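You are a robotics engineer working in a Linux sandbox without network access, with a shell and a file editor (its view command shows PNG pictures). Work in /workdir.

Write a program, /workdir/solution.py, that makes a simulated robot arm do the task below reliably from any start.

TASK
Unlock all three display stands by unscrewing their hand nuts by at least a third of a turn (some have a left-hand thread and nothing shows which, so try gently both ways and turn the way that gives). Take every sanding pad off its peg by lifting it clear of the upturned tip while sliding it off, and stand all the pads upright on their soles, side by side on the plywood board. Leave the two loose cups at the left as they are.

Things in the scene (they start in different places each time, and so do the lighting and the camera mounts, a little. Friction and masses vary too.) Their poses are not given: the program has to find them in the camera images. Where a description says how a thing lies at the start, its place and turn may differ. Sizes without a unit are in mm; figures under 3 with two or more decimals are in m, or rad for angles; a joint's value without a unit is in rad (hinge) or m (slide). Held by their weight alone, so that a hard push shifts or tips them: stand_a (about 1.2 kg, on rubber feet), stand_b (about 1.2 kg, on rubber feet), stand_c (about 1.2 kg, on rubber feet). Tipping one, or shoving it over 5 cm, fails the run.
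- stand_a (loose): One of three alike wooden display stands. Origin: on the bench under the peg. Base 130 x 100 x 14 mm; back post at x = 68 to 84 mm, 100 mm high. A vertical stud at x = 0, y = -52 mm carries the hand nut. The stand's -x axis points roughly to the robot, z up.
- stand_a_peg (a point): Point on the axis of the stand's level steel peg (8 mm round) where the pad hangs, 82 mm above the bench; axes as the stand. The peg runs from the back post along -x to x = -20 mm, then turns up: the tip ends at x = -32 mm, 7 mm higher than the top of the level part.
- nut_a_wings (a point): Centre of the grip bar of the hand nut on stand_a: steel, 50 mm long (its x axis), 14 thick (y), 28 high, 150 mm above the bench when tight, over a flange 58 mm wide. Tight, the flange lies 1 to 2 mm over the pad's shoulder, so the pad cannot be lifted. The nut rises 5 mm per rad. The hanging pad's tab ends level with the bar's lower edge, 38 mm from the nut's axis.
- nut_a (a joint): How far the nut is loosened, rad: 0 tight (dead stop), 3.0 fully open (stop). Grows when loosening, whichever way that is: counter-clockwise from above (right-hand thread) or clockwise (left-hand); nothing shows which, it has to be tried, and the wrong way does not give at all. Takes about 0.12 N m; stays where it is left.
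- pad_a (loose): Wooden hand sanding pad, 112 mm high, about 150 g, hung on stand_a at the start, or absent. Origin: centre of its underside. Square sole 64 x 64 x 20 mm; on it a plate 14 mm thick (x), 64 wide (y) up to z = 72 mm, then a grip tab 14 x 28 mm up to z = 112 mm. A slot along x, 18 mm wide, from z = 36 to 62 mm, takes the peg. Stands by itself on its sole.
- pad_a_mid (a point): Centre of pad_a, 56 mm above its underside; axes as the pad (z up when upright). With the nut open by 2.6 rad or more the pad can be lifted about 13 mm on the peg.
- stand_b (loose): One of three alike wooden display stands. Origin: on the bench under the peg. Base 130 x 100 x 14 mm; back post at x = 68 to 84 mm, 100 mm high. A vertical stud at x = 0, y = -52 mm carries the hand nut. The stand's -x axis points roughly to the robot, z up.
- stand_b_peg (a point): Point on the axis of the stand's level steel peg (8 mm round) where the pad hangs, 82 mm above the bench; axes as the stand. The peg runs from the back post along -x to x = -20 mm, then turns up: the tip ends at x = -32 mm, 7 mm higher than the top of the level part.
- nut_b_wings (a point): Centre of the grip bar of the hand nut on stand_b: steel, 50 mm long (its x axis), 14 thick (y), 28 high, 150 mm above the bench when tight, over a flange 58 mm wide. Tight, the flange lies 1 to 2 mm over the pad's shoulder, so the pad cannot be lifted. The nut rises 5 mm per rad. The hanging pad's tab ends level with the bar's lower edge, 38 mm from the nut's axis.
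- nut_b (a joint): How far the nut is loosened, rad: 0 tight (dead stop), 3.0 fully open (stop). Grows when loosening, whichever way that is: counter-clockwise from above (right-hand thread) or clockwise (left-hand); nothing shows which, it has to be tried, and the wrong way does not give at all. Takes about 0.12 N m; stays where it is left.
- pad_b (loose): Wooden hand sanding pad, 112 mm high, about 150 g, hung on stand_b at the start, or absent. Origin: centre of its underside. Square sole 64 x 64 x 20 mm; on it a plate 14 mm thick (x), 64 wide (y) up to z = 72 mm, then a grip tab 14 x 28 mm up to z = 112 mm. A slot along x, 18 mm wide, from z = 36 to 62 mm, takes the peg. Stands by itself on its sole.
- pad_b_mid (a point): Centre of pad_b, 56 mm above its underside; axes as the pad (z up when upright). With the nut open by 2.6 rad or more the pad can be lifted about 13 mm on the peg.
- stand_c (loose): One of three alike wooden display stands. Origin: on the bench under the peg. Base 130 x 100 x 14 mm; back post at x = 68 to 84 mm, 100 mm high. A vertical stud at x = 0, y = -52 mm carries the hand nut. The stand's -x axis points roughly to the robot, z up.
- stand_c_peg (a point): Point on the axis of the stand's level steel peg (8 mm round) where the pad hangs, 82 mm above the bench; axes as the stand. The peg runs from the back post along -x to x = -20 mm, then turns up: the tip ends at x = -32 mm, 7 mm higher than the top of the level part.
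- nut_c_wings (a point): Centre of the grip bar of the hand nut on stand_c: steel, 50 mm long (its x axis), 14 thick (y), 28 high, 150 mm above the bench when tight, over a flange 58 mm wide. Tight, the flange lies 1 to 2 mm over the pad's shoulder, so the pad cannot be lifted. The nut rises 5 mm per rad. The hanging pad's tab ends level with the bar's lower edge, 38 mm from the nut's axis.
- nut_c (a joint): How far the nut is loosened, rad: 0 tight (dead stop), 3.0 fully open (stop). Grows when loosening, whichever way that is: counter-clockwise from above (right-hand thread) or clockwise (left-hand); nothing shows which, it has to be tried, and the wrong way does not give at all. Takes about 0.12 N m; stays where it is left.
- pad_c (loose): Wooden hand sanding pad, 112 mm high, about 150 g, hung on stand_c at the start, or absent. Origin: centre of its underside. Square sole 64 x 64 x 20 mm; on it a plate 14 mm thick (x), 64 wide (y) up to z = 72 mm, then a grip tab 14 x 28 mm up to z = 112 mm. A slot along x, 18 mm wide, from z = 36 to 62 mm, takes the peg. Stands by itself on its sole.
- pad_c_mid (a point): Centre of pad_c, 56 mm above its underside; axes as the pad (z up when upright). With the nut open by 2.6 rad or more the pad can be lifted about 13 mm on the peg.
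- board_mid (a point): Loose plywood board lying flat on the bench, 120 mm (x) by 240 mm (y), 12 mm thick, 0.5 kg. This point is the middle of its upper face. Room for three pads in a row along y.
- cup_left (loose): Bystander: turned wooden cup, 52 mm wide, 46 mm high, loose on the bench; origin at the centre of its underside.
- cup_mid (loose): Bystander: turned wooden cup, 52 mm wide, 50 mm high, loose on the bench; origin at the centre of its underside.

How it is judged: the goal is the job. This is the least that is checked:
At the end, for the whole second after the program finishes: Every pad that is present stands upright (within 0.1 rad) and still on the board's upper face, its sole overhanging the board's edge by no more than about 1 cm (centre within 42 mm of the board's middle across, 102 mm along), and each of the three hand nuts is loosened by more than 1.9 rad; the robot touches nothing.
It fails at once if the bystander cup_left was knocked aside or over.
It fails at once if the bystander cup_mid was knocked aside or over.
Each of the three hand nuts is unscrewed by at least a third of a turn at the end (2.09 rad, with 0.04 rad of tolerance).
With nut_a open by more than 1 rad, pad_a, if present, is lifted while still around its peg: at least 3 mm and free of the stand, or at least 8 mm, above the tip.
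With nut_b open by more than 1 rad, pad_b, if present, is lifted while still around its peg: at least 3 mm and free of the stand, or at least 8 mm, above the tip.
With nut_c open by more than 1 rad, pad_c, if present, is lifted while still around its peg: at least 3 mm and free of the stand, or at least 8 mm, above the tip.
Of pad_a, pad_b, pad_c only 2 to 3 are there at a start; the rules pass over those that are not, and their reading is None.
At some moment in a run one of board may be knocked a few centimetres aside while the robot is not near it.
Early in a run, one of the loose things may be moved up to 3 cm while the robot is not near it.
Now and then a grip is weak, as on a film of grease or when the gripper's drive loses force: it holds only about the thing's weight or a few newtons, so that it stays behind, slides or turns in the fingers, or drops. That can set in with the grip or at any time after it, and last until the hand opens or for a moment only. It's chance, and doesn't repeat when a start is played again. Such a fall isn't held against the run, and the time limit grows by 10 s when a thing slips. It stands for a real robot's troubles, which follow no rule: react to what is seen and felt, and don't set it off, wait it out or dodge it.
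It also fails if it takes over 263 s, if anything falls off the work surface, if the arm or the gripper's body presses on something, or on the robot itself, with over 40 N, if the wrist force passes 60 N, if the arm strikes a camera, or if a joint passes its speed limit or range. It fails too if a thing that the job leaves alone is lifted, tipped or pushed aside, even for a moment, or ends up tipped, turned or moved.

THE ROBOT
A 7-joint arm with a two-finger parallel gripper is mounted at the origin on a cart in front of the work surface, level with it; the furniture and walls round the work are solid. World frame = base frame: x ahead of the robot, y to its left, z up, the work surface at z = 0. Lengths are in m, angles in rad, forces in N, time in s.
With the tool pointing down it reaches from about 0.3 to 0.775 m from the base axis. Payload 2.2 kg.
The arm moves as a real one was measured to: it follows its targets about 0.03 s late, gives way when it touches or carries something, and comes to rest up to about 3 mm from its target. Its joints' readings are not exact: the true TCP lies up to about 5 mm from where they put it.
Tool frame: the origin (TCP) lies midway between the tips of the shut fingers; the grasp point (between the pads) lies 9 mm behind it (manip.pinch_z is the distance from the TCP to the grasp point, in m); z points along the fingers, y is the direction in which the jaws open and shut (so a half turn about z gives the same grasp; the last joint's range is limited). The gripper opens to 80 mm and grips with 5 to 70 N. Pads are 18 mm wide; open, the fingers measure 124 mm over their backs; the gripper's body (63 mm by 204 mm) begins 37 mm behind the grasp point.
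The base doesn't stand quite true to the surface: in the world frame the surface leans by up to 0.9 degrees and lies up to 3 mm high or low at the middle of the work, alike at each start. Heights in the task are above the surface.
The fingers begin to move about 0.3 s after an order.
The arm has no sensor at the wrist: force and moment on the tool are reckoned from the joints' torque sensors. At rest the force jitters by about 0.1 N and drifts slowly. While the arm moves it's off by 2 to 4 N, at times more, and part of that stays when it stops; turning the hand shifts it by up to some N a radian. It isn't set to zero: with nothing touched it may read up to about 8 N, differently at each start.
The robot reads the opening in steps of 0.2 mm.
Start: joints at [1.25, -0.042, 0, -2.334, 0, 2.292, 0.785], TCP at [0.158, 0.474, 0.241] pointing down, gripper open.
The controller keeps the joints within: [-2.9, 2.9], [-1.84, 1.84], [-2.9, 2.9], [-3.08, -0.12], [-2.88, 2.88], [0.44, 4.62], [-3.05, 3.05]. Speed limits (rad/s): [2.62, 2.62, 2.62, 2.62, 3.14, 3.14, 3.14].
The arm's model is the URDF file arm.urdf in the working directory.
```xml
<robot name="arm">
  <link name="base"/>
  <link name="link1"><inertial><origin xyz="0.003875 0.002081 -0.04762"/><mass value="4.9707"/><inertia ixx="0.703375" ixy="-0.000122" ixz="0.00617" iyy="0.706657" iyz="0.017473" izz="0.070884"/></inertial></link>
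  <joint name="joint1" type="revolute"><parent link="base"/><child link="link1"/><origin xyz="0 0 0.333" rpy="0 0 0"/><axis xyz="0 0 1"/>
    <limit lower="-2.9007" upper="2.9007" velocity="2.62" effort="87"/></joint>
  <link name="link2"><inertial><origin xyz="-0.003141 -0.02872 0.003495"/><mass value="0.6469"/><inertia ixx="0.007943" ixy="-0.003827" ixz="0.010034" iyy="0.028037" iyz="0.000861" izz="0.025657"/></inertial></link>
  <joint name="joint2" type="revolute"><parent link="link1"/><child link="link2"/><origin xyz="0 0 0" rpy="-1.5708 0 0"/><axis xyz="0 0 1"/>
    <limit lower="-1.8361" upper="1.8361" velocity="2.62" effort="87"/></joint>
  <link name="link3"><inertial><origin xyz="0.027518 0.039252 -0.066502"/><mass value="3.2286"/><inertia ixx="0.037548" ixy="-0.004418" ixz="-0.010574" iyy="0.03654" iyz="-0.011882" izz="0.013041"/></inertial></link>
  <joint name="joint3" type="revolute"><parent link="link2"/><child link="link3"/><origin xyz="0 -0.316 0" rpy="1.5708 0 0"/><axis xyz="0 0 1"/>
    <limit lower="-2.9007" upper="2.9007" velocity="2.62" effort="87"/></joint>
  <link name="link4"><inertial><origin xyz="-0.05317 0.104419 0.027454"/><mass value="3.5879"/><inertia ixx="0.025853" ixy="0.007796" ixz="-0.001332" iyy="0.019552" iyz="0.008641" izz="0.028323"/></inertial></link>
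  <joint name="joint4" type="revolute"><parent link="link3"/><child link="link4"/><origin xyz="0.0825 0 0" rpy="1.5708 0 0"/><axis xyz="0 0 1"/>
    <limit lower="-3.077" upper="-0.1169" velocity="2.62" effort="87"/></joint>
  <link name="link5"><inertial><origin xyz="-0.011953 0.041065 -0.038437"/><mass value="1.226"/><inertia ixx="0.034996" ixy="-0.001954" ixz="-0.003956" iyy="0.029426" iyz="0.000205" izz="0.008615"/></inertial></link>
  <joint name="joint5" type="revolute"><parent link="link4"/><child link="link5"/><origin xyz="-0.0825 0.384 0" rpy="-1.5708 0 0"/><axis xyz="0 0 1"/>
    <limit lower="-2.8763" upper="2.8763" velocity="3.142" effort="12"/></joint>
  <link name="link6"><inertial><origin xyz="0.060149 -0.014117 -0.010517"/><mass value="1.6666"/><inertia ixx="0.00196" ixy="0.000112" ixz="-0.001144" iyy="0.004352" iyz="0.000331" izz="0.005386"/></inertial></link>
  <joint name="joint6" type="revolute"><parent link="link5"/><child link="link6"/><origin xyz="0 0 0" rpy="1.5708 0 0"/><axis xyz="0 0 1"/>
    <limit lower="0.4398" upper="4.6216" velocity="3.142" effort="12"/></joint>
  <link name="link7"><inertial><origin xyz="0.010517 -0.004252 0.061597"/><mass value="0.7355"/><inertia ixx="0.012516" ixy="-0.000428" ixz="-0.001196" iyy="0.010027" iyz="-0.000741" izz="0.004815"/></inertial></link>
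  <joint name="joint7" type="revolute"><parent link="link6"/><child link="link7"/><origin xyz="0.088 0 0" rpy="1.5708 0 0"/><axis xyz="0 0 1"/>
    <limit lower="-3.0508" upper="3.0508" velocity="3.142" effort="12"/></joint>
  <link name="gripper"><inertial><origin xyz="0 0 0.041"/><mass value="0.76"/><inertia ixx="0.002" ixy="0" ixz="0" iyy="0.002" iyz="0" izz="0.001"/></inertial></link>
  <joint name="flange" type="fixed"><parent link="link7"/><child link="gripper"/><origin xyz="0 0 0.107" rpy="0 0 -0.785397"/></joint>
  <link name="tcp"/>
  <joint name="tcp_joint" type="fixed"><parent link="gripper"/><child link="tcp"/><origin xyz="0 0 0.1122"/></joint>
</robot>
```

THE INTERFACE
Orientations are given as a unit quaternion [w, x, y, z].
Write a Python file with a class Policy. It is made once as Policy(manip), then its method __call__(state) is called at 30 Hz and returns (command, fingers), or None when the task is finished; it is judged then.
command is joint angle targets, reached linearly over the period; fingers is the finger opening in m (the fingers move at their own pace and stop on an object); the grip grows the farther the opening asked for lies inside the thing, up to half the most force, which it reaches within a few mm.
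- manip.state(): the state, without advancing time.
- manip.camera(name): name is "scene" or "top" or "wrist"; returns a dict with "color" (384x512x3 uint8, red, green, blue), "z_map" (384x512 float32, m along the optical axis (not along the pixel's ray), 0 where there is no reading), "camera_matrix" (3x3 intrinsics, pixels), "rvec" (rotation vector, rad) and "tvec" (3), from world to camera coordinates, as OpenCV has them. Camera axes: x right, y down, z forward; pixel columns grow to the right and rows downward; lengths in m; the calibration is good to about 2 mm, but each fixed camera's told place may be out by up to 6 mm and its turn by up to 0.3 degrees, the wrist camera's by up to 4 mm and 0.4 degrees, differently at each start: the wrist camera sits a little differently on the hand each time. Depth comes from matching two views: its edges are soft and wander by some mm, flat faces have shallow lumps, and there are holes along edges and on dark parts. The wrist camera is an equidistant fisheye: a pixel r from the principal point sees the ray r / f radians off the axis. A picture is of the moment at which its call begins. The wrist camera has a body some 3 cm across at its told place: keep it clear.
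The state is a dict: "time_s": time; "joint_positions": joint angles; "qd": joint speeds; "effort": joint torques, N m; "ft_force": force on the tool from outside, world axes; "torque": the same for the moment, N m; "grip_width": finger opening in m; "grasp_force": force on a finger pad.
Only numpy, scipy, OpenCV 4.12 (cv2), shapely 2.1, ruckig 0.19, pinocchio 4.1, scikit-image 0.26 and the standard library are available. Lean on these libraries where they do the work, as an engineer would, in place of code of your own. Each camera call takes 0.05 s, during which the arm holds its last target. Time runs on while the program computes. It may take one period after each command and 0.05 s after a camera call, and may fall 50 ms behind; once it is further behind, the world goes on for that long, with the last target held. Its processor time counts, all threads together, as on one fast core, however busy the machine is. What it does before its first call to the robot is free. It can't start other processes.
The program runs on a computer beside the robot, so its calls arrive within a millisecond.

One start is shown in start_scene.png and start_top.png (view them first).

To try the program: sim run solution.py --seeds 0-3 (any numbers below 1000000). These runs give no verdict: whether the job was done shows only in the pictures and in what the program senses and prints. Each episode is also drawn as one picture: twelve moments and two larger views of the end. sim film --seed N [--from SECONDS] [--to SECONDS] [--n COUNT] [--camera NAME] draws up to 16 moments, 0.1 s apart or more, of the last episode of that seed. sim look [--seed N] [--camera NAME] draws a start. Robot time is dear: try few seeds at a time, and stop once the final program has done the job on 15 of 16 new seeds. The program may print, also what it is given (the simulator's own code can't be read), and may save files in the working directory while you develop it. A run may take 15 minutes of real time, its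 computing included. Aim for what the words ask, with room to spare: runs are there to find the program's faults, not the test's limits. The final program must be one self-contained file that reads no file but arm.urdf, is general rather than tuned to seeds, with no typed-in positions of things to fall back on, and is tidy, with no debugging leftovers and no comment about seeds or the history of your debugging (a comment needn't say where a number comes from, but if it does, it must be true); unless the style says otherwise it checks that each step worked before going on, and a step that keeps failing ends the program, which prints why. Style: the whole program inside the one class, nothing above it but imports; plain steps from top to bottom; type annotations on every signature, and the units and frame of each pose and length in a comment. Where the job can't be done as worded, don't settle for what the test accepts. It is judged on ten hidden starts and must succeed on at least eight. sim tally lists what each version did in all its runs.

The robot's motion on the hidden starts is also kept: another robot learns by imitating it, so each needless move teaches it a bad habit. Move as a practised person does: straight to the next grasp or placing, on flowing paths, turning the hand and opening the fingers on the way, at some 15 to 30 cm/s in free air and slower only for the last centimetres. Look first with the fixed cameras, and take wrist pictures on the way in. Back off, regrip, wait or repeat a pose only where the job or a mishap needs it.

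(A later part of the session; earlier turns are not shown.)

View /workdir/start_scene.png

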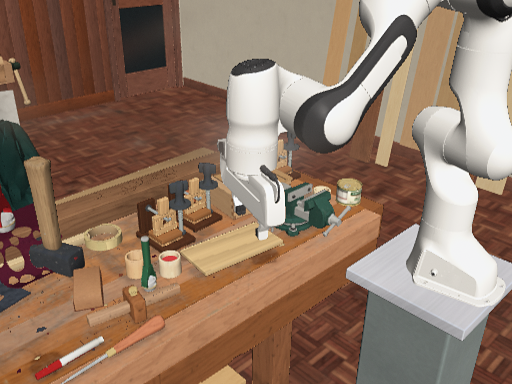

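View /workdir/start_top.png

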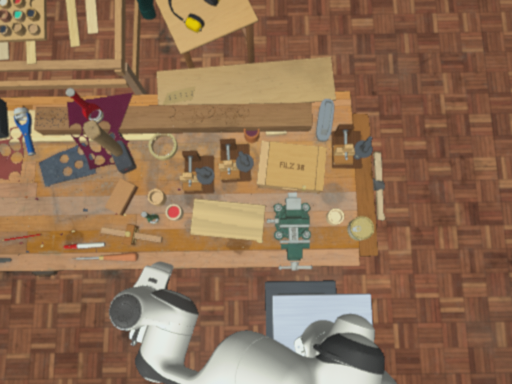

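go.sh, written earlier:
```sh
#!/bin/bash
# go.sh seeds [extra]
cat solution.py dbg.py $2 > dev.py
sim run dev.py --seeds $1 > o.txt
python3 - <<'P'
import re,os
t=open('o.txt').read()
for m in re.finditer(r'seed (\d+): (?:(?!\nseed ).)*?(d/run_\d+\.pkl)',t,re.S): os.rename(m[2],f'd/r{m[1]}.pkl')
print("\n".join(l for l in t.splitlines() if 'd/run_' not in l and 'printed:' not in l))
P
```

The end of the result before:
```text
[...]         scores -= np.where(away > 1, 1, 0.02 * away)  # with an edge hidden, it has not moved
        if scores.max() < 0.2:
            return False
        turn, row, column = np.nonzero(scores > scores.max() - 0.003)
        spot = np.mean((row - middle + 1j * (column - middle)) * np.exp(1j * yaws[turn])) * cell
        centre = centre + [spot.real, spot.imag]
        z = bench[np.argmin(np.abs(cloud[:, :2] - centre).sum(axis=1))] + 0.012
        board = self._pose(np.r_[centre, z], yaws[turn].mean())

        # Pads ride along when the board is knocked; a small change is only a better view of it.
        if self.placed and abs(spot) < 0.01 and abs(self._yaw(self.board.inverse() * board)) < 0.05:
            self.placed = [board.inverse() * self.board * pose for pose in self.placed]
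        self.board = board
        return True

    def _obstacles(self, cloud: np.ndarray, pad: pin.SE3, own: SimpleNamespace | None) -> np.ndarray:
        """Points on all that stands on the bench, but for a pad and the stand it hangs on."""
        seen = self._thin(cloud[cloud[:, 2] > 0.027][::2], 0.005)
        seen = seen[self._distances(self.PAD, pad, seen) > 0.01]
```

```bash
cd /workdir && sim run solution.py --seeds 204-207
```

```text
seed 204: ran (37.94 s, 0.09 s of it while the program computed)
  peaks (forces smoothed over 0.04 s; joint_speed as a share of its limit): {'wrist_N': 11.43, 'joint_speed': 0.72}
  printed:
    Done: three nuts open, 2 pads upright on the board.
seed 205: ran (45.39 s, 0.09 s of it while the program computed)
  peaks (forces smoothed over 0.04 s; joint_speed as a share of its limit): {'wrist_N': 12.19, 'joint_speed': 0.7}
  printed:
    Done: three nuts open, 2 pads upright on the board.
seed 206: ran (51.45 s, 0.07 s of it while the program computed)
  peaks (forces smoothed over 0.04 s; joint_speed as a share of its limit): {'wrist_N': 11.57, 'joint_speed': 0.64}
  printed:
    Done: three nuts open, 3 pads upright on the board.
seed 207: ran (91.16 s, 3.49 s of it while the program computed)
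  peaks (forces smoothed over 0.04 s; joint_speed as a share of its limit): {'wrist_N': 27.05, 'joint_speed': 0.76}
  printed:
    Trying again at 16.7 s: the hand met resistance.
    Trying again at 22.2 s: the hand met resistance.
    Trying again at 30.0 s: the hand met resistance.
    Trying again at 35.4 s: the pad slipped out of the fingers.
    Done: three nuts open, 3 pads upright on the board.
seed 204 drawn, picture: /workdir/pics/film_86_204.png
seed 205 drawn, picture: /workdir/pics/film_86_205.png
seed 206 drawn, picture: /workdir/pics/film_86_206.png
seed 207 drawn, picture: /workdir/pics/film_86_207.png
4 run
```

```bash
cd /workdir && sim film --seed 207 --from 14 --to 23 --n 16 --camera wrist; sim film --seed 207 --from 14 --to 44 --n 16 --camera top
```

View /workdir/pics/film_86_207.png

```text
picture: /workdir/pics/part_0_207.png
picture: /workdir/pics/part_1_207.png
```

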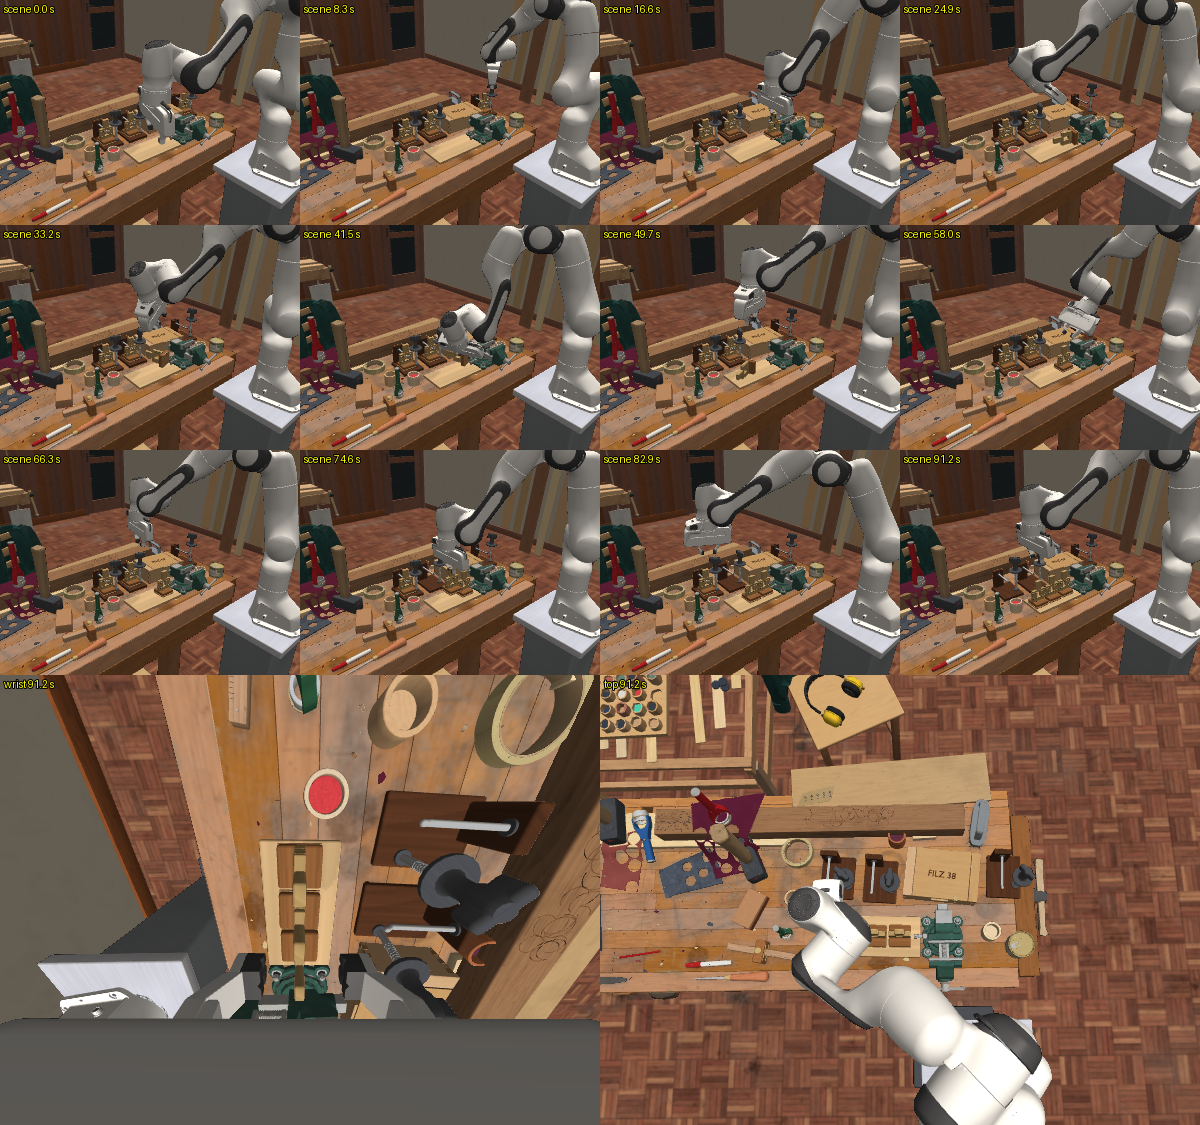

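View /workdir/pics/part_0_207.png

View /workdir/pics/part_1_207.png

```bash
cd /workdir && cat go.sh dbg.py; cat lg.py v.py su.py
```

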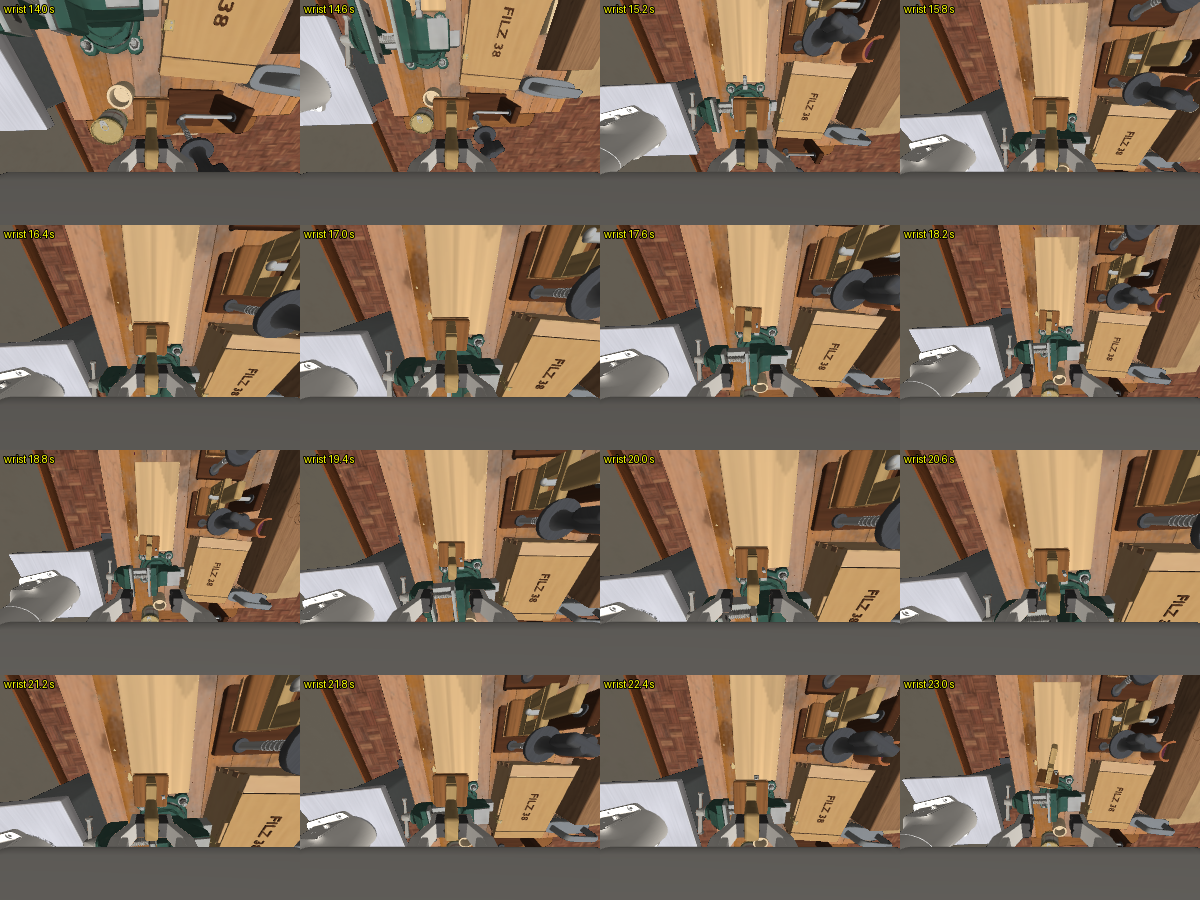

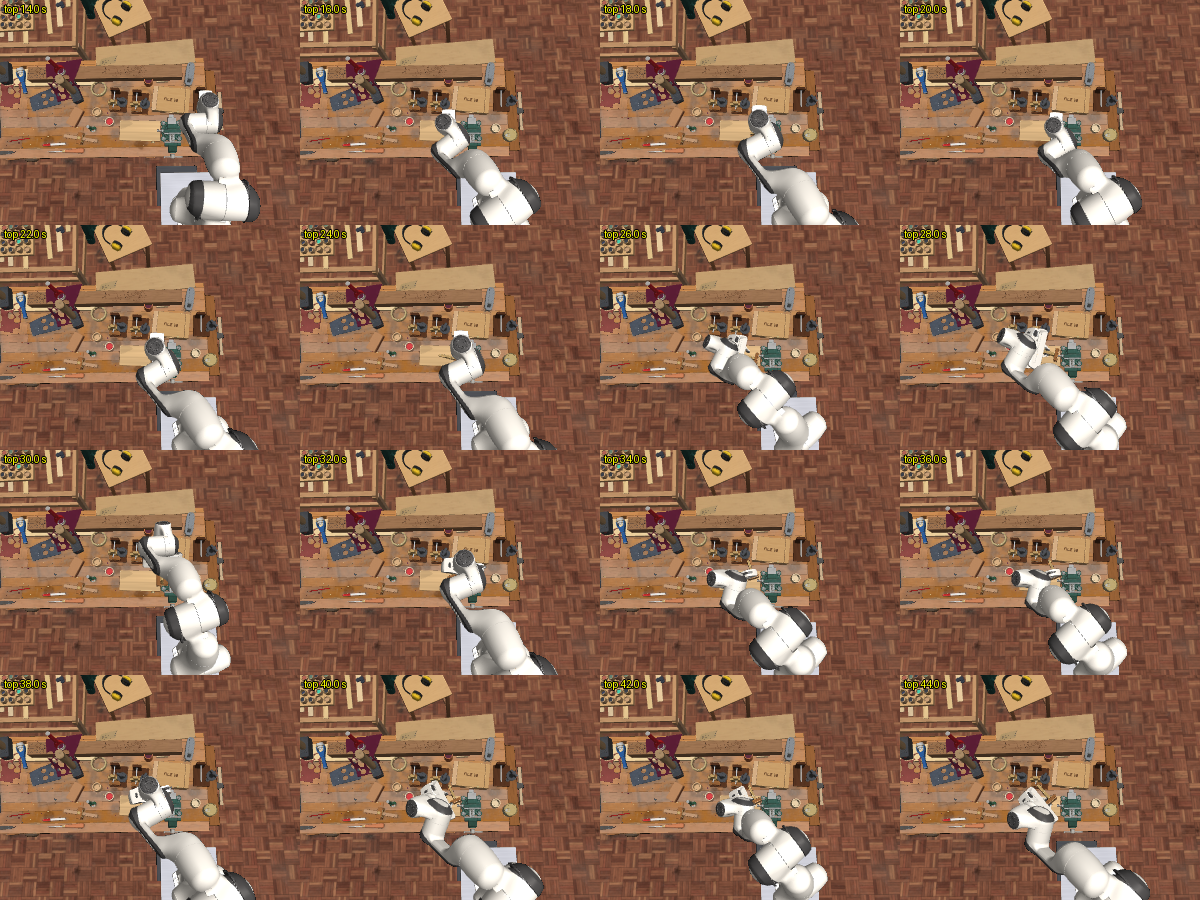

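```text
#!/bin/bash
# go.sh seeds [extra]
cat solution.py dbg.py $2 > dev.py
sim run dev.py --seeds $1 > o.txt
python3 - <<'P'
import re,os
t=open('o.txt').read()
for m in re.finditer(r'seed (\d+): (?:(?!\nseed ).)*?(d/run_\d+\.pkl)',t,re.S): os.rename(m[2],f'd/r{m[1]}.pkl')
print("\n".join(l for l in t.splitlines() if 'd/run_' not in l and 'printed:' not in l))
P

import pickle as _pk, time as _tm, traceback as _tb
np.set_printoptions(precision=4,suppress=True,linewidth=170)
_Base=Policy
class _Man:
    def __init__(s,m,o): s.m=m;s.o=o;s.pinch_z=m.pinch_z
    def state(s): return s.m.state()
    def camera(s,n):
        c=s.m.camera(n);s.o.pics.append((n,s.o.state,c));return c
def _f(p): return f"{np.round(p.translation*1000,1)} rpy{np.round(pin.rpy.matrixToRpy(p.rotation),3)}"
class Policy(_Base):
    def __init__(s,m):
        s.pics=[];s.log=[];s.txt=[];super().__init__(_Man(m,s))
    def say(s,*a): s.txt.append(f"{s.state['time_s']:6.2f} "+" ".join(map(str,a)))
    def where(s):
        g=s.job;n=[]
        while g is not None and hasattr(g,'gi_code'): n.append(g.gi_code.co_name);g=g.gi_yieldfrom
        return "/".join(x[1:] for x in n[1:])
    def inject(s,r): return r
    def __call__(s,st):
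        t=_tm.process_time()
        try: r=super().__call__(st)
        except Exception: print(_tb.format_exc());r=None
        t=_tm.process_time()-t
        if t>.06: s.say('cpu',round(t,3),s.where())
        s.log.append((st,s._setpoint(),s.fingers,s.where()))
        if r is None:
            k=int(abs(s.pics[1][2]['tvec'][0])*1e7)%100000
            _pk.dump((s.log,s.pics,s.txt),open(f'd/run_{k}.pkl','wb'));print(f'd/run_{k}.pkl')
            return None
        return s.inject(r)
    def _check_opening(s,t,r,k):
        s.say('opening',round(t.opened,2),'seen',round(r/.005,2),'nut',t.nut*1000);super()._check_opening(t,r,k)
    def _find_way(s,f):
        start=s.goal.copy();k=len(s.log);F=s.state['ft_force'][2];first=f or (1 if s.joints[6]>0 else -1);r=yield from super()._find_way(f)
        L=s.log[k:]+[(s.state,s._setpoint())];T=np.array([-r*(l[0]['torque'][2]-s.free_torque) for l in L]);A=np.array([r*(l[1][3]-start[3]) for l in L])
        z=[s._solve and (pin.framesForwardKinematics(s.model,s.data,l[0]['joint_positions']),s.data.oMf[s.tcp_frame].translation[2])[1] for l in L[-11:]];s.say('way',r,'dz',round((z[-1]-z[0])*1000,2),'first' if r==first else 'second','wrong angle',A.min().round(3),'T right',T.max().round(2),'T wrong',T.min().round(2),'press',round((start[2]-s.goal[2])*1000,1),round(s.state['ft_force'][2]-F,1));return r
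    def _turn(s,start,way,angle):
        P=[]
        for c in super()._turn(start,way,angle):
            yield c;P.append((s._sag()-s.free_sag)[2]*1000)
        d=(s.goal-start);e=(d[0]+1j*d[1])/(np.exp(1j*s.goal[3])-np.exp(1j*start[3]))*1000
        s.say('turn',round(d[3],2),'min pull',round(min(P),2),'tool err',np.round(e,1))
    def _survey(s):
        super()._survey();s.say('shift',s.camera_shift*1000)
        for t in s.stands:s.say('stand',_f(t.pose),t.nut,round(t.bar,2),t.has_pad)
    def _see_nut(s,t,c,*a):
        super()._see_nut(t,c,*a);s.say('nut',t.nut*1000,round(t.bar,3))
    def _see_hanging_pad(s,t,c):
        p=super()._see_hanging_pad(t,c);s.say('stand',_f(t.pose),'pad',_f(t.pose.inverse()*p));return p
    def _see_held_pad(s,c):
        h=s.held.copy();super()._see_held_pad(c);s.say('held change',_f(h.inverse()*s.held),'world',_f(s._tool()*s.held),s.seen)
    def _see_board(s,c,*a,**k):
        r=super()._see_board(c,*a,**k);s.say('board',s.pics[-1][0],_f(s.board) if r else r);return r
    def _stands_on_board(s,p):
        s.say('on board',_f(s.board.inverse()*p),s.seen);return super()._stands_on_board(p)
    def _stand_turn(s,*a):
        r=super()._stand_turn(*a);s.say('stand turn',round(r,2));return r
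    def _see_fallen_pad(s,*a):
        r=super()._see_fallen_pad(*a);s.say('fallen',r is not None and _f(r));return r
    def _pick_up(s,p,g):
        s.say('grasp',s._coordinates(p*g),g.translation);yield from super()._pick_up(p,g)
    def _fit(s,*a,**k):
        r=super()._fit(*a,**k);s.seen=r[1];return r
from u import *
import sys
log,pics,txt=pickle.load(open(f'd/r{sys.argv[1]}.pkl','rb'))
if len(sys.argv)==2: print("\n".join(txt))
else:
  a,b,n=float(sys.argv[2]),float(sys.argv[3]),int(sys.argv[4])
  for k in range(1,len(log),n):
    st=log[k][0];_,p,f,w=log[k-1]
    if a<=st['time_s']<=b:
        T=fk(st['joint_positions']);y=(np.arctan2(T[1,0],T[0,0])-p[3]+np.pi)%(2*np.pi)-np.pi
        print(f"{st['time_s']:.2f}",(p[:3]*1000).round(),f"yaw{p[3]:.3f} {y:+.3f} e",((T[:3,3]-p[:3])*1000).round(1),'F',st['ft_force'].round(1),f"Tz{st['torque'][2]:+.2f} e7{st['effort'][6]:+.2f} w{st['grip_width']*1000:.1f} g{st['grasp_force']:.0f}",w)
from u import *
import sys
log,pics,txt=pickle.load(open(f'd/r{sys.argv[1]}.pkl','rb'))
a,b=float(sys.argv[2]),float(sys.argv[3])
ims=[]
for n,st,c in pics:
    if n=='wrist' and a<=st['time_s']<=b:
        im=np.vstack([c['color'][...,::-1],hcol(cloud(c,1)[...,2])]);cv2.putText(im,f"{st['time_s']:.2f}",(5,20),0,.7,(255,255,255),2);ims.append(im)
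ims=ims[:8]
while len(ims)%4: ims.append(ims[0]*0)
cv2.imwrite('a.png',np.vstack([np.hstack(ims[k:k+4]) for k in range(0,len(ims),4)]))
from u import *
import sys,itertools
for r in sys.argv[1:]:
    log,pics,txt=pickle.load(open(f'd/r{r}.pkl','rb'));print('---',r)
    for l in txt:
        if any(k in l for k in(' way',' turn','cpu','fallen','grasp [')) and not l.startswith('  0.00'):print(l)
    print(*[l for l in txt[-3:] if 'on board' in l],sep='\n')
    t=np.array([l[0]['time_s'] for l in log]);Fo=np.array([l[0]['ft_force'] for l in log]);d=np.linalg.norm(Fo[3:]-Fo[:-3],axis=1);last=-9
    for k in np.flatnonzero(d>6.5):
        w=log[k+2][3]
        if t[k]-last>.5 and 'find_way' not in w and 'turn' not in w and 'set_down/follow' not in w and 'release' not in w: print('  jolt',round(t[k+3],2),(Fo[k+3]-Fo[k]).round(1),w)
        last=t[k]
    W=[(round(l[0]['time_s'],2),l[3]) for l in log if 0.5<l[0]['grasp_force']<15 and 'grasp' not in l[3] and 'release' not in l[3]]
    if W: print('  weak',len(W),W[0],W[-1])
```

```bash
cd /workdir && cp solution.py sol_v200.py && ./go.sh 207 && python3 lg.py 207 | head -70 && python3 lg.py 207 15.5 17.2 2
```

```text
seed 207: ran (54.18 s, 0.13 s of it while the program computed)
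  peaks (forces smoothed over 0.04 s; joint_speed as a share of its limit): {'wrist_N': 12.13, 'joint_speed': 0.74}
    Trying again at 31.9 s: the grip does not lift the pad firmly.
    Done: three nuts open, 3 pads upright on the board.
seed 207 drawn, picture: /workdir/pics/film_87_207.png
1 run
  0.00 board top [388.  269.8  11.7] rpy[ 0.    0.   -0.02]
  0.00 shift [ 0.914  -2.0215  0.1967]
  0.00 stand [539.7 -82.9   0. ] rpy[ 0.     0.    -0.122] [ 0.5333 -0.1345  0.164 ] 0.25 True
  0.00 stand [525.5 285.    0. ] rpy[ 0.     0.    -0.061] [0.5224 0.2331 0.164 ] -0.32 True
  0.00 stand [539.4 416.2   0. ] rpy[ 0.     0.    -0.047] [0.5369 0.3643 0.164 ] 1.28 True
  0.00 cpu 0.204 unscrew/move/follow
  3.07 nut [ 541.1221 -126.378   162.0894] 0.352
  3.07 opening 0.0 seen 0.0 nut [ 541.1221 -126.378   162.0894]
  5.68 way -1 dz 0.4 second wrong angle -0.104 T right 0.41 T wrong -0.35 press 5.0 9.3
  7.75 turn -2.8 min pull 0.3 tool err (0.5+0.9j)
  8.18 opening 2.8 seen 2.85 nut [ 541.1708 -127.4297  176.3282]
 10.80 stand [542.5 -75.4  -1.7] rpy[ 0.     0.    -0.025] pad [-0.2  1.7 24.3] rpy[ 0. -0.  0.]
 12.25 board wrist False
 12.25 board top [386.5 268.4   9.9] rpy[ 0.    0.   -0.04]
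 12.83 held change [ 0.  -1.8 -0.3] rpy[-0.007  0.    -0.   ] world [542.1 -77.   35.9] rpy[-0.011 -0.001 -0.024] 375
 13.05 board wrist False
 16.08 board wrist [390.  233.8   9.6] rpy[ 0.    0.   -0.03]
 16.08 held change [-0.  -0.  -0.2] rpy[-0.004  0.    -0.   ] world [372.7 210.2  43.8] rpy[-0.004  0.005 -0.041] 385
 17.33 on board [-12.3 -51.9   0.7] rpy[-0.039  0.001 -0.029] 461
 19.12 nut [531.2499 242.3604 163.0531] -0.463
 19.12 opening 0.0 seen 0.0 nut [531.2499 242.3604 163.0531]
 21.53 way -1 dz 0.4 second wrong angle -0.044 T right 0.17 T wrong -0.57 press 5.0 13.2
 22.70 turn -1.33 min pull -0.05 tool err (1.1+0.2j)
 23.13 opening 1.33 seen 1.31 nut [530.7271 241.9452 169.5943]
 25.38 nut [530.0776 244.6385 169.7892] 1.367
 25.38 opening 1.33 seen 1.35 nut [530.0776 244.6385 169.7892]
 28.03 turn -1.47 min pull -0.28 tool err (0.9+0.1j)
 28.47 opening 2.8 seen 2.78 nut [530.515  244.2082 176.9591]
 29.95 stand [532.3 296.2  -1. ] rpy[ 0.     0.    -0.034] pad [-0.6 -0.2 24.5] rpy[ 0. -0.  0.]
 31.37 board wrist [387.8 277.4  11.2] rpy[ 0.    0.   -0.03]
 31.90 held change [  1.5   1.1 -14.6] rpy[0.023 0.008 0.009] world [533.9 296.5  23.2] rpy[ 0.023  0.005 -0.024] 340
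 33.28 stand [532.3 296.2  -1. ] rpy[ 0.     0.    -0.034] pad [-0.6 -0.4 24.5] rpy[ 0. -0.  0.]
 34.70 board wrist [389.2 275.8  11. ] rpy[ 0.    0.   -0.03]
 35.23 held change [-0.  -0.9 -0. ] rpy[-0.004  0.    -0.   ] world [531.9 294.2  36.9] rpy[-0.005 -0.002 -0.036] 470
 35.45 board wrist [387.8 277.4  11. ] rpy[ 0.    0.   -0.03]
 37.42 board wrist [391.2 275.8   9.9] rpy[ 0.     0.    -0.023]
 37.42 held change [-0.  -0.2 -0.3] rpy[-0.  0. -0.] world [377.5 293.5  43.8] rpy[-0.001  0.005 -0.031] 379
 38.47 on board [-21.9  17.4  -0.4] rpy[-0.004  0.002 -0.015] 477
 39.98 nut [541.8764 373.9662 163.4175] 1.226
 39.98 opening 0.0 seen 0.0 nut [541.8764 373.9662 163.4175]
 42.07 way 1 dz 0.35 first wrong angle 0.0 T right 0.18 T wrong -0.07 press 5.0 11.9
 44.07 turn 2.8 min pull -0.03 tool err (0.7-0j)
 44.50 opening 2.8 seen 2.79 nut [541.5185 373.4192 177.3508]
 46.42 stand [544.1 425.4  -0.6] rpy[ 0.     0.    -0.049] pad [-1.3 -0.8 24.5] rpy[ 0. -0.  0.]
 47.83 board wrist [386.8 276.9  11.1] rpy[ 0.     0.    -0.035]
 48.37 held change [-0.  -0.7 -0.3] rpy[-0.001  0.     0.   ] world [542.6 423.9  37.1] rpy[-0.001 -0.001 -0.05 ] 426
 48.58 board wrist [387.6 276.   11.2] rpy[ 0.     0.    -0.023]
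 50.78 board wrist [389.1 275.4   9.9] rpy[ 0.     0.    -0.037]
 50.78 held change [0.  0.  0.2] rpy[ 0.  0. -0.] world [368.7 362.7  44.7] rpy[-0.001  0.005 -0.024] 376
 51.83 on board [-18.6  86.6   0.1] rpy[-0.001 -0.006 -0.011] 495
 52.78 board wrist [390.6 273.9  10. ] rpy[ 0.     0.    -0.027]
 52.78 on board [-14.6 -57.3   0. ] rpy[-0.039  0.005  0.055] 404
 52.78 on board [-20.   18.7  -0.2] rpy[-0.004  0.003  0.03 ] 348
 52.78 on board [-20.6  88.   -0.2] rpy[-0.001 -0.006 -0.005] 447
15.52 [379. 203. 232.] yaw1.530 +0.004 e [-0.2 -0.5  0.3] F [-0.6  1.8 -1.5] Tz+0.01 e7+0.06 w13.8 g35 deliver/carry/move/follow
15.58 [376. 210. 226.] yaw1.529 +0.003 e [-1.6  0.8  3.5] F [-0.6  1.4 -1.5] Tz+0.05 e7+0.07 w13.8 g35 deliver/carry/move/follow
15.65 [375. 213. 217.] yaw1.528 +0.001 e [-2.6  0.9  7. ] F [-1.3  1.2 -0. ] Tz-0.04 e7+0.03 w13.8 g35 deliver/carry/move/follow
15.72 [375. 214. 204.] yaw1.528 +0.000 e [-2.8  0.1  8.8] F [ 0.1 -1.1 -0.9] Tz+0.15 e7+0.22 w13.8 g35 deliver/carry/move/follow
15.78 [374. 214. 188.] yaw1.528 -0.000 e [-2.3 -1.1  7.9] F [ 0.1 -0.3 -0.6] Tz+0.04 e7+0.16 w13.8 g35 deliver/carry/move/follow
15.85 [374. 214. 173.] yaw1.528 -0.000 e [-1.6 -1.9  5.5] F [-0.9 -1.5 -3. ] Tz+0.02 e7+0.17 w13.8 g35 deliver/carry/move/follow
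15.92 [374. 214. 159.] yaw1.528 -0.000 e [-1.2 -1.8  2.7] F [ 0.1 -1.1 -3.6] Tz+0.04 e7+0.17 w13.8 g35 deliver/carry/move/follow
15.98 [374. 214. 148.] yaw1.528 +0.000 e [-1.2 -1.2  0.2] F [ 0.2 -0.6 -5.5] Tz+0.06 e7+0.17 w13.8 g35 deliver/carry/move/follow
16.05 [374. 214. 140.] yaw1.528 +0.000 e [-1.2 -0.7 -1.7] F [ 0.6 -0.5 -4.8] Tz+0.10 e7+0.20 w13.8 g35 deliver/carry/move/follow
16.17 [374. 214. 136.] yaw1.528 -0.000 e [-0.5 -0.5 -3.1] F [ 1.1 -1.  -4.2] Tz+0.14 e7+0.24 w13.8 g35 deliver/set_down/line_up/move/follow
16.23 [375. 213. 135.] yaw1.529 -0.001 e [-0.3  0.4 -1.4] F [ 1.4 -0.9 -3.8] Tz+0.17 e7+0.16 w13.8 g35 deliver/set_down/line_up/move/follow
16.30 [375. 210. 135.] yaw1.530 -0.003 e [-0.6  2.9 -0.9] F [ 1.3 -0.3 -3.7] Tz+0.16 e7-0.08 w13.8 g35 deliver/set_down/line_up/move/follow
16.37 [376. 204. 134.] yaw1.532 -0.003 e [-1.2  5.2 -1. ] F [ 0.4  0.8 -3.7] Tz+0.10 e7-0.12 w13.8 g35 deliver/set_down/line_up/move/follow
16.43 [377. 197. 133.] yaw1.534 -0.004 e [-1.   5.  -1.4] F [ 0.8  0.2 -4.3] Tz+0.11 e7-0.07 w13.8 g35 deliver/set_down/line_up/move/follow
16.50 [378. 191. 132.] yaw1.537 -0.005 e [-0.2  2.2 -1.4] F [ 0.1 -1.5 -3.4] Tz+0.03 e7-0.11 w13.8 g35 deliver/set_down/move/follow
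16.57 [379. 187. 129.] yaw1.538 -0.005 e [ 0.5 -1.4 -0. ] F [ 0.4 -2.1 -1.6] Tz+0.03 e7-0.01 w13.8 g35 deliver/set_down/move/follow
16.63 [379. 186. 125.] yaw1.538 -0.004 e [ 0.4 -3.4  2.5] F [ 0.6 -2.3 -0.8] Tz+0.03 e7-0.00 w13.8 g35 deliver/set_down/move/follow
16.70 [379. 186. 119.] yaw1.538 -0.000 e [-0.7 -2.6  3.7] F [-0.3 -0.5 -1.2] Tz+0.00 e7+0.22 w13.8 g35 deliver/set_down/move/follow
16.77 [379. 186. 114.] yaw1.538 +0.000 e [-1.8 -0.8  2.8] F [ 0.9  0.1 -1.9] Tz+0.10 e7+0.20 w13.8 g35 deliver/set_down/move/follow
16.83 [379. 186. 109.] yaw1.538 +0.000 e [-2.2 -0.1  0.7] F [ 0.8 -0.1 -3.2] Tz+0.10 e7+0.23 w13.8 g35 deliver/set_down/move/follow
16.90 [379. 186. 105.] yaw1.538 -0.000 e [-2.  -0.5 -0.9] F [ 0.  -0.4 -4.8] Tz+0.05 e7+0.15 w13.8 g35 deliver/set_down/move/follow
16.97 [379. 186. 104.] yaw1.538 -0.001 e [-0.7 -0.2 -1. ] F [-0.6 -1.6  2. ] Tz+0.00 e7+0.12 w13.8 g35 deliver/set_down/release
17.03 [379. 186. 104.] yaw1.538 -0.001 e [ 0.1 -0.5 -0.5] F [-0.4 -0.8 -0. ] Tz+0.01 e7+0.09 w13.8 g35 deliver/set_down/release
17.10 [379. 186. 104.] yaw1.538 -0.001 e [ 0.1 -0.5 -0.6] F [-0.6 -0.4 -0.1] Tz-0.00 e7+0.10 w13.8 g35 deliver/set_down/release
17.17 [379. 186. 104.] yaw1.538 -0.001 e [ 0.  -0.4 -0.6] F [-0.  -0.5 -0.4] Tz+0.02 e7+0.12 w13.8 g35 deliver/set_down/release
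```

```bash
cd /workdir && python3 v.py 207 12.5 17.5; cat u.py; ls d | tr '\n' ' '; ls *.py
```

View /workdir/a.png

```text
import numpy as np, cv2, pickle
np.set_printoptions(precision=4,suppress=True,linewidth=160)
def cloud(c,fish=False):
    K=c['camera_matrix'];z=c['z_map'].astype(float)
    v,u=np.mgrid[:384,:512]
    x=(u-K[0,2])/K[0,0];y=(v-K[1,2])/K[1,1]
    if fish:
        r=np.hypot(x,y);s=np.tan(np.minimum(r,1.5))/np.maximum(r,1e-9);x=x*s;y=y*s
    P=np.dstack([x*z,y*z,z]);R=cv2.Rodrigues(np.array(c['rvec'],float))[0]
    W=(P-np.ravel(c['tvec']))@R;W[z<=0]=np.nan
    return W
def pose(c):
    R=cv2.Rodrigues(np.array(c['rvec'],float))[0];return R.T,-R.T@np.ravel(c['tvec'])
def hcol(h,lo=-.01,hi=.19):
    im=cv2.applyColorMap(np.clip(np.nan_to_num((h-lo)/(hi-lo))*255,0,255).astype(np.uint8),cv2.COLORMAP_TURBO);im[np.isnan(h)]=0;return im
import pinocchio as pin
M=pin.buildModelFromUrdf('arm.urdf');D=M.createData();F=M.getFrameId('tcp')
def fk(q):
    pin.framesForwardKinematics(M,D,np.array(q));return D.oMf[F].homogeneous.copy()
def sc(a,b,col,ra,rb,k=6):
    im=np.full((int((rb[1]-rb[0])*k),int((ra[1]-ra[0])*k),3),255,np.uint8)
    for g in range(-200,201,10):
        cl=(255,0,0) if g%50==0 else (220,220,220)
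        cv2.line(im,(int((g-ra[0])*k),0),(int((g-ra[0])*k),2000),cl);cv2.line(im,(0,int((g-rb[0])*k)),(2000,int((g-rb[0])*k)),cl)
    u=((a-ra[0])*k).astype(int);v=((b-rb[0])*k).astype(int);m=(u>=0)&(v>=0)&(u<im.shape[1])&(v<im.shape[0]);im[v[m],u[m]]=col[m]//2;return im
p2.pkl r0.pkl r1.pkl r100.pkl r101.pkl r102.pkl r103.pkl r11.pkl r12.pkl r13.pkl r14.pkl r15.pkl r16.pkl r17.pkl r18.pkl r2.pkl r207.pkl r3.pkl r4.pkl r5.pkl r6.pkl r7.pkl r8.pkl r9.pkl rdrop11.pkl rdrop12.pkl rdrop13.pkl rlay12.pkl rlay13.pkl rlay14.pkl rlay15.pkl rslip.pkl s0.pkl s1.pkl s10.pkl s11.pkl s12.pkl s13.pkl s14.pkl s15.pkl s16.pkl s17.pkl s18.pkl s19.pkl s2.pkl s20.pkl s21.pkl s22.pkl s23.pkl s24.pkl s25.pkl s26.pkl s27.pkl s28.pkl s29.pkl s3.pkl s30.pkl s31.pkl s32.pkl s33.pkl s34.pkl s35.pkl s36.pkl s37.pkl s38.pkl s39.pkl s4.pkl s40.pkl s41.pkl s42.pkl s5.pkl s6.pkl s7.pkl s8.pkl s9.pkl a.py
b.py
c.py
dbg.py
dev.py
drop.py
ed.py
lay.py
lay2.py
lg.py
notorque.py
off.py
probe.py
probe2.py
sol_v200.py
solution.py
su.py
tmp_s.py
u.py
v.py
```

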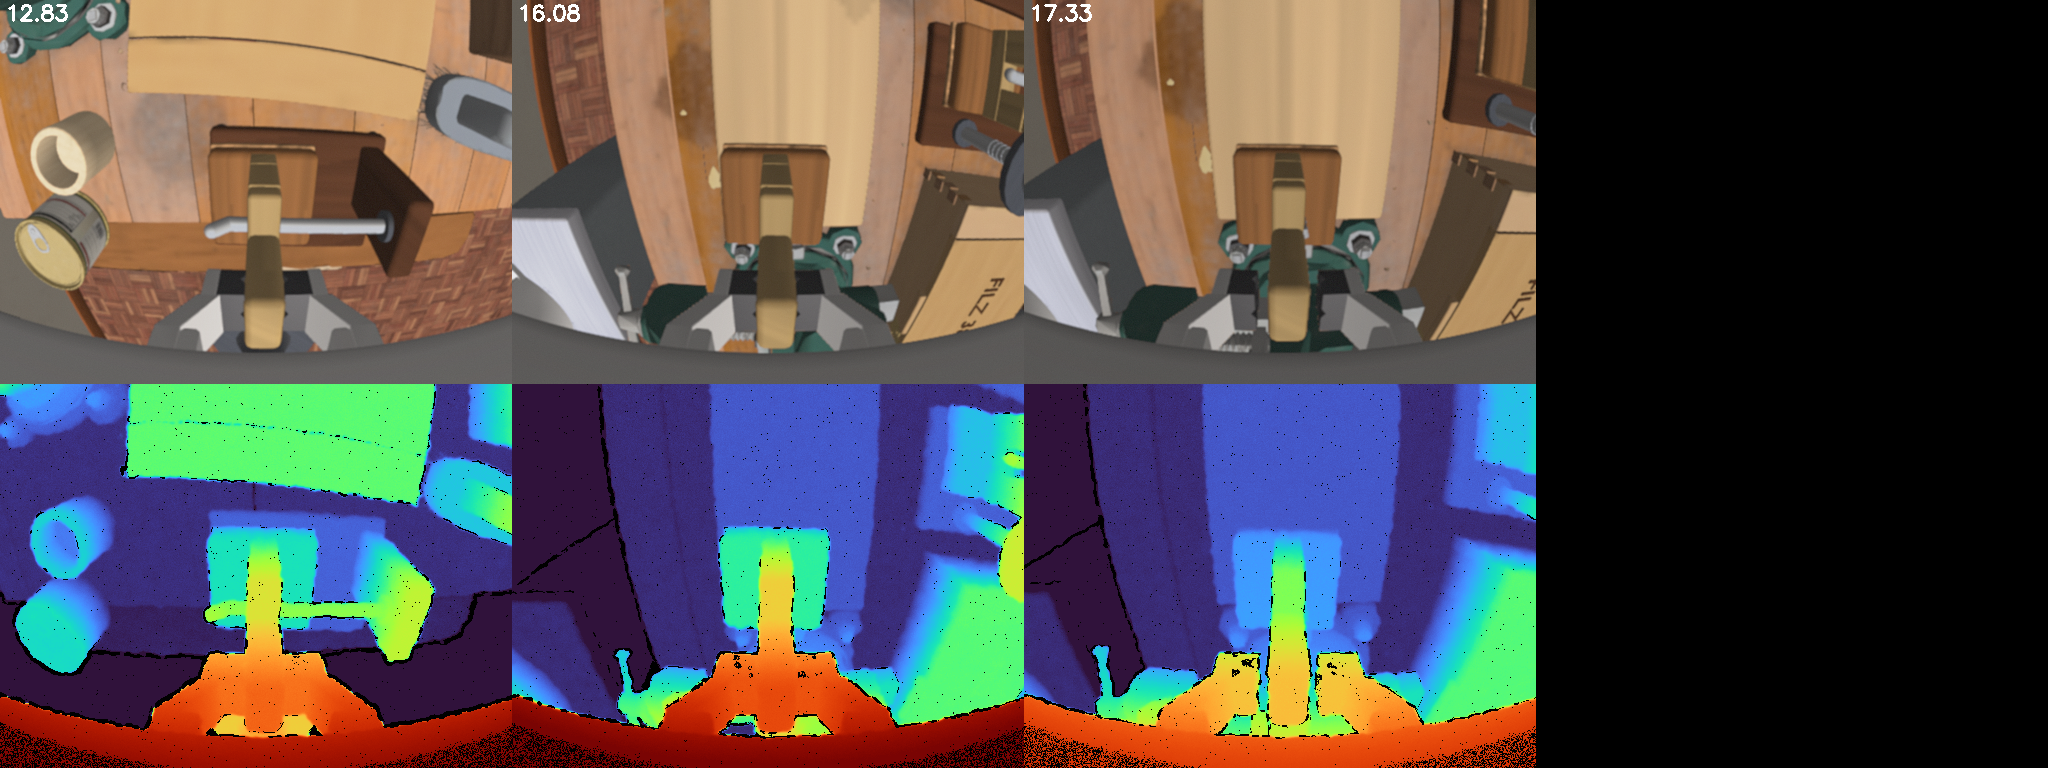

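```bash
cd /workdir && cat off.py ed.py; ls -lt d/r*.pkl | head -40
```

View /workdir/pics/film_87_207.png

```text
from u import *
import solution,time
class Mn:
    pinch_z=.0088
    def __init__(s,d): s.d=d;s.k=0
    def state(s): return s.d['state']
    def camera(s,n):
        if n=='top': s.k+=1;return s.d['top' if s.k%2 else 'top2']
        return s.d[n]
for i in range(18):
    p=solution.Policy(Mn(pickle.load(open(f'd/s{i}.pkl','rb'))));t=time.time()
    try: p._calibrate_wrist_camera();p._survey()
    except RuntimeError as e: print(i,e);continue
    print(i,round(time.time()-t,2),(p.camera_shift*1000).round(1),p.board.translation[:2].round(3),round(p._yaw(p.board),2),*[f"| {s.nut[:2].round(3)} y{p._yaw(s.pose):+.2f} b{s.bar:+.2f} {int(s.has_pad)}" for s in p.stands],len(p.clutter),p._within(p.clutter,[.2,.45],.2)[:,2].max().round(2))
def rep(a,b,f='solution.py'):
    s=open(f).read();assert s.count(a)==1,(s.count(a),a);open(f,'w').write(s.replace(a,b))
def fn(name,new,f='solution.py'):
    import re
    s=open(f).read();i=s.index(f'    def {name}(');m=re.search(r'\n\n    (def |@|# ---)',s[i:]);j=i+m.start() if m else len(s)
    open(f,'w').write(s[:i]+new.strip('\n')+s[j:])
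-rw-r--r-- 1 agent agent 37989520 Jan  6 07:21 d/r207.pkl
-rw-r--r-- 1 agent agent 35168348 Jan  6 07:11 d/r100.pkl
-rw-r--r-- 1 agent agent 37982225 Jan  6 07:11 d/r101.pkl
-rw-r--r-- 1 agent agent 25330759 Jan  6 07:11 d/r102.pkl
-rw-r--r-- 1 agent agent  4130653 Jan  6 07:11 d/r103.pkl
-rw-r--r-- 1 agent agent 18385269 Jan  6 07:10 d/r18.pkl
-rw-r--r-- 1 agent agent 21247253 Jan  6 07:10 d/r17.pkl
-rw-r--r-- 1 agent agent 18404045 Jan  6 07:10 d/r16.pkl
-rw-r--r-- 1 agent agent  9793873 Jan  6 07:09 d/r15.pkl
-rw-r--r-- 1 agent agent 15449179 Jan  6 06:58 d/rlay15.pkl
-rw-r--r-- 1 agent agent 25344905 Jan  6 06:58 d/rlay14.pkl
-rw-r--r-- 1 agent agent 35240967 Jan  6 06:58 d/rlay13.pkl
-rw-r--r-- 1 agent agent 31063393 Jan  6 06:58 d/rlay12.pkl
-rw-r--r-- 1 agent agent 35240967 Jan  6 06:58 d/r13.pkl
-rw-r--r-- 1 agent agent 31063393 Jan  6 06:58 d/r12.pkl
-rw-r--r-- 1 agent agent 25344905 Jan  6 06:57 d/r14.pkl
-rw-r--r-- 1 agent agent 15438012 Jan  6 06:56 d/rdrop13.pkl
-rw-r--r-- 1 agent agent 12646133 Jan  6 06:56 d/rdrop12.pkl
-rw-r--r-- 1 agent agent 46504671 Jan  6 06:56 d/rdrop11.pkl
-rw-r--r-- 1 agent agent 46504671 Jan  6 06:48 d/r11.pkl
-rw-r--r-- 1 agent agent 46121321 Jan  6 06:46 d/r9.pkl
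-rw-r--r-- 1 agent agent 50336310 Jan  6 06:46 d/r8.pkl
-rw-r--r-- 1 agent agent 51661342 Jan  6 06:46 d/r6.pkl
-rw-r--r-- 1 agent agent 37739610 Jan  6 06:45 d/r5.pkl
-rw-r--r-- 1 agent agent 43343729 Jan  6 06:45 d/r4.pkl
-rw-r--r-- 1 agent agent 36365472 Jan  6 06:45 d/r7.pkl
-rw-r--r-- 1 agent agent 37672469 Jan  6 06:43 d/r3.pkl
-rw-r--r-- 1 agent agent 28148926 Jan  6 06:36 d/rslip.pkl
-rw-r--r-- 1 agent agent 28148926 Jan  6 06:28 d/r2.pkl
-rw-r--r-- 1 agent agent 33740180 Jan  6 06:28 d/r1.pkl
-rw-r--r-- 1 agent agent 35101374 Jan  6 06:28 d/r0.pkl
```

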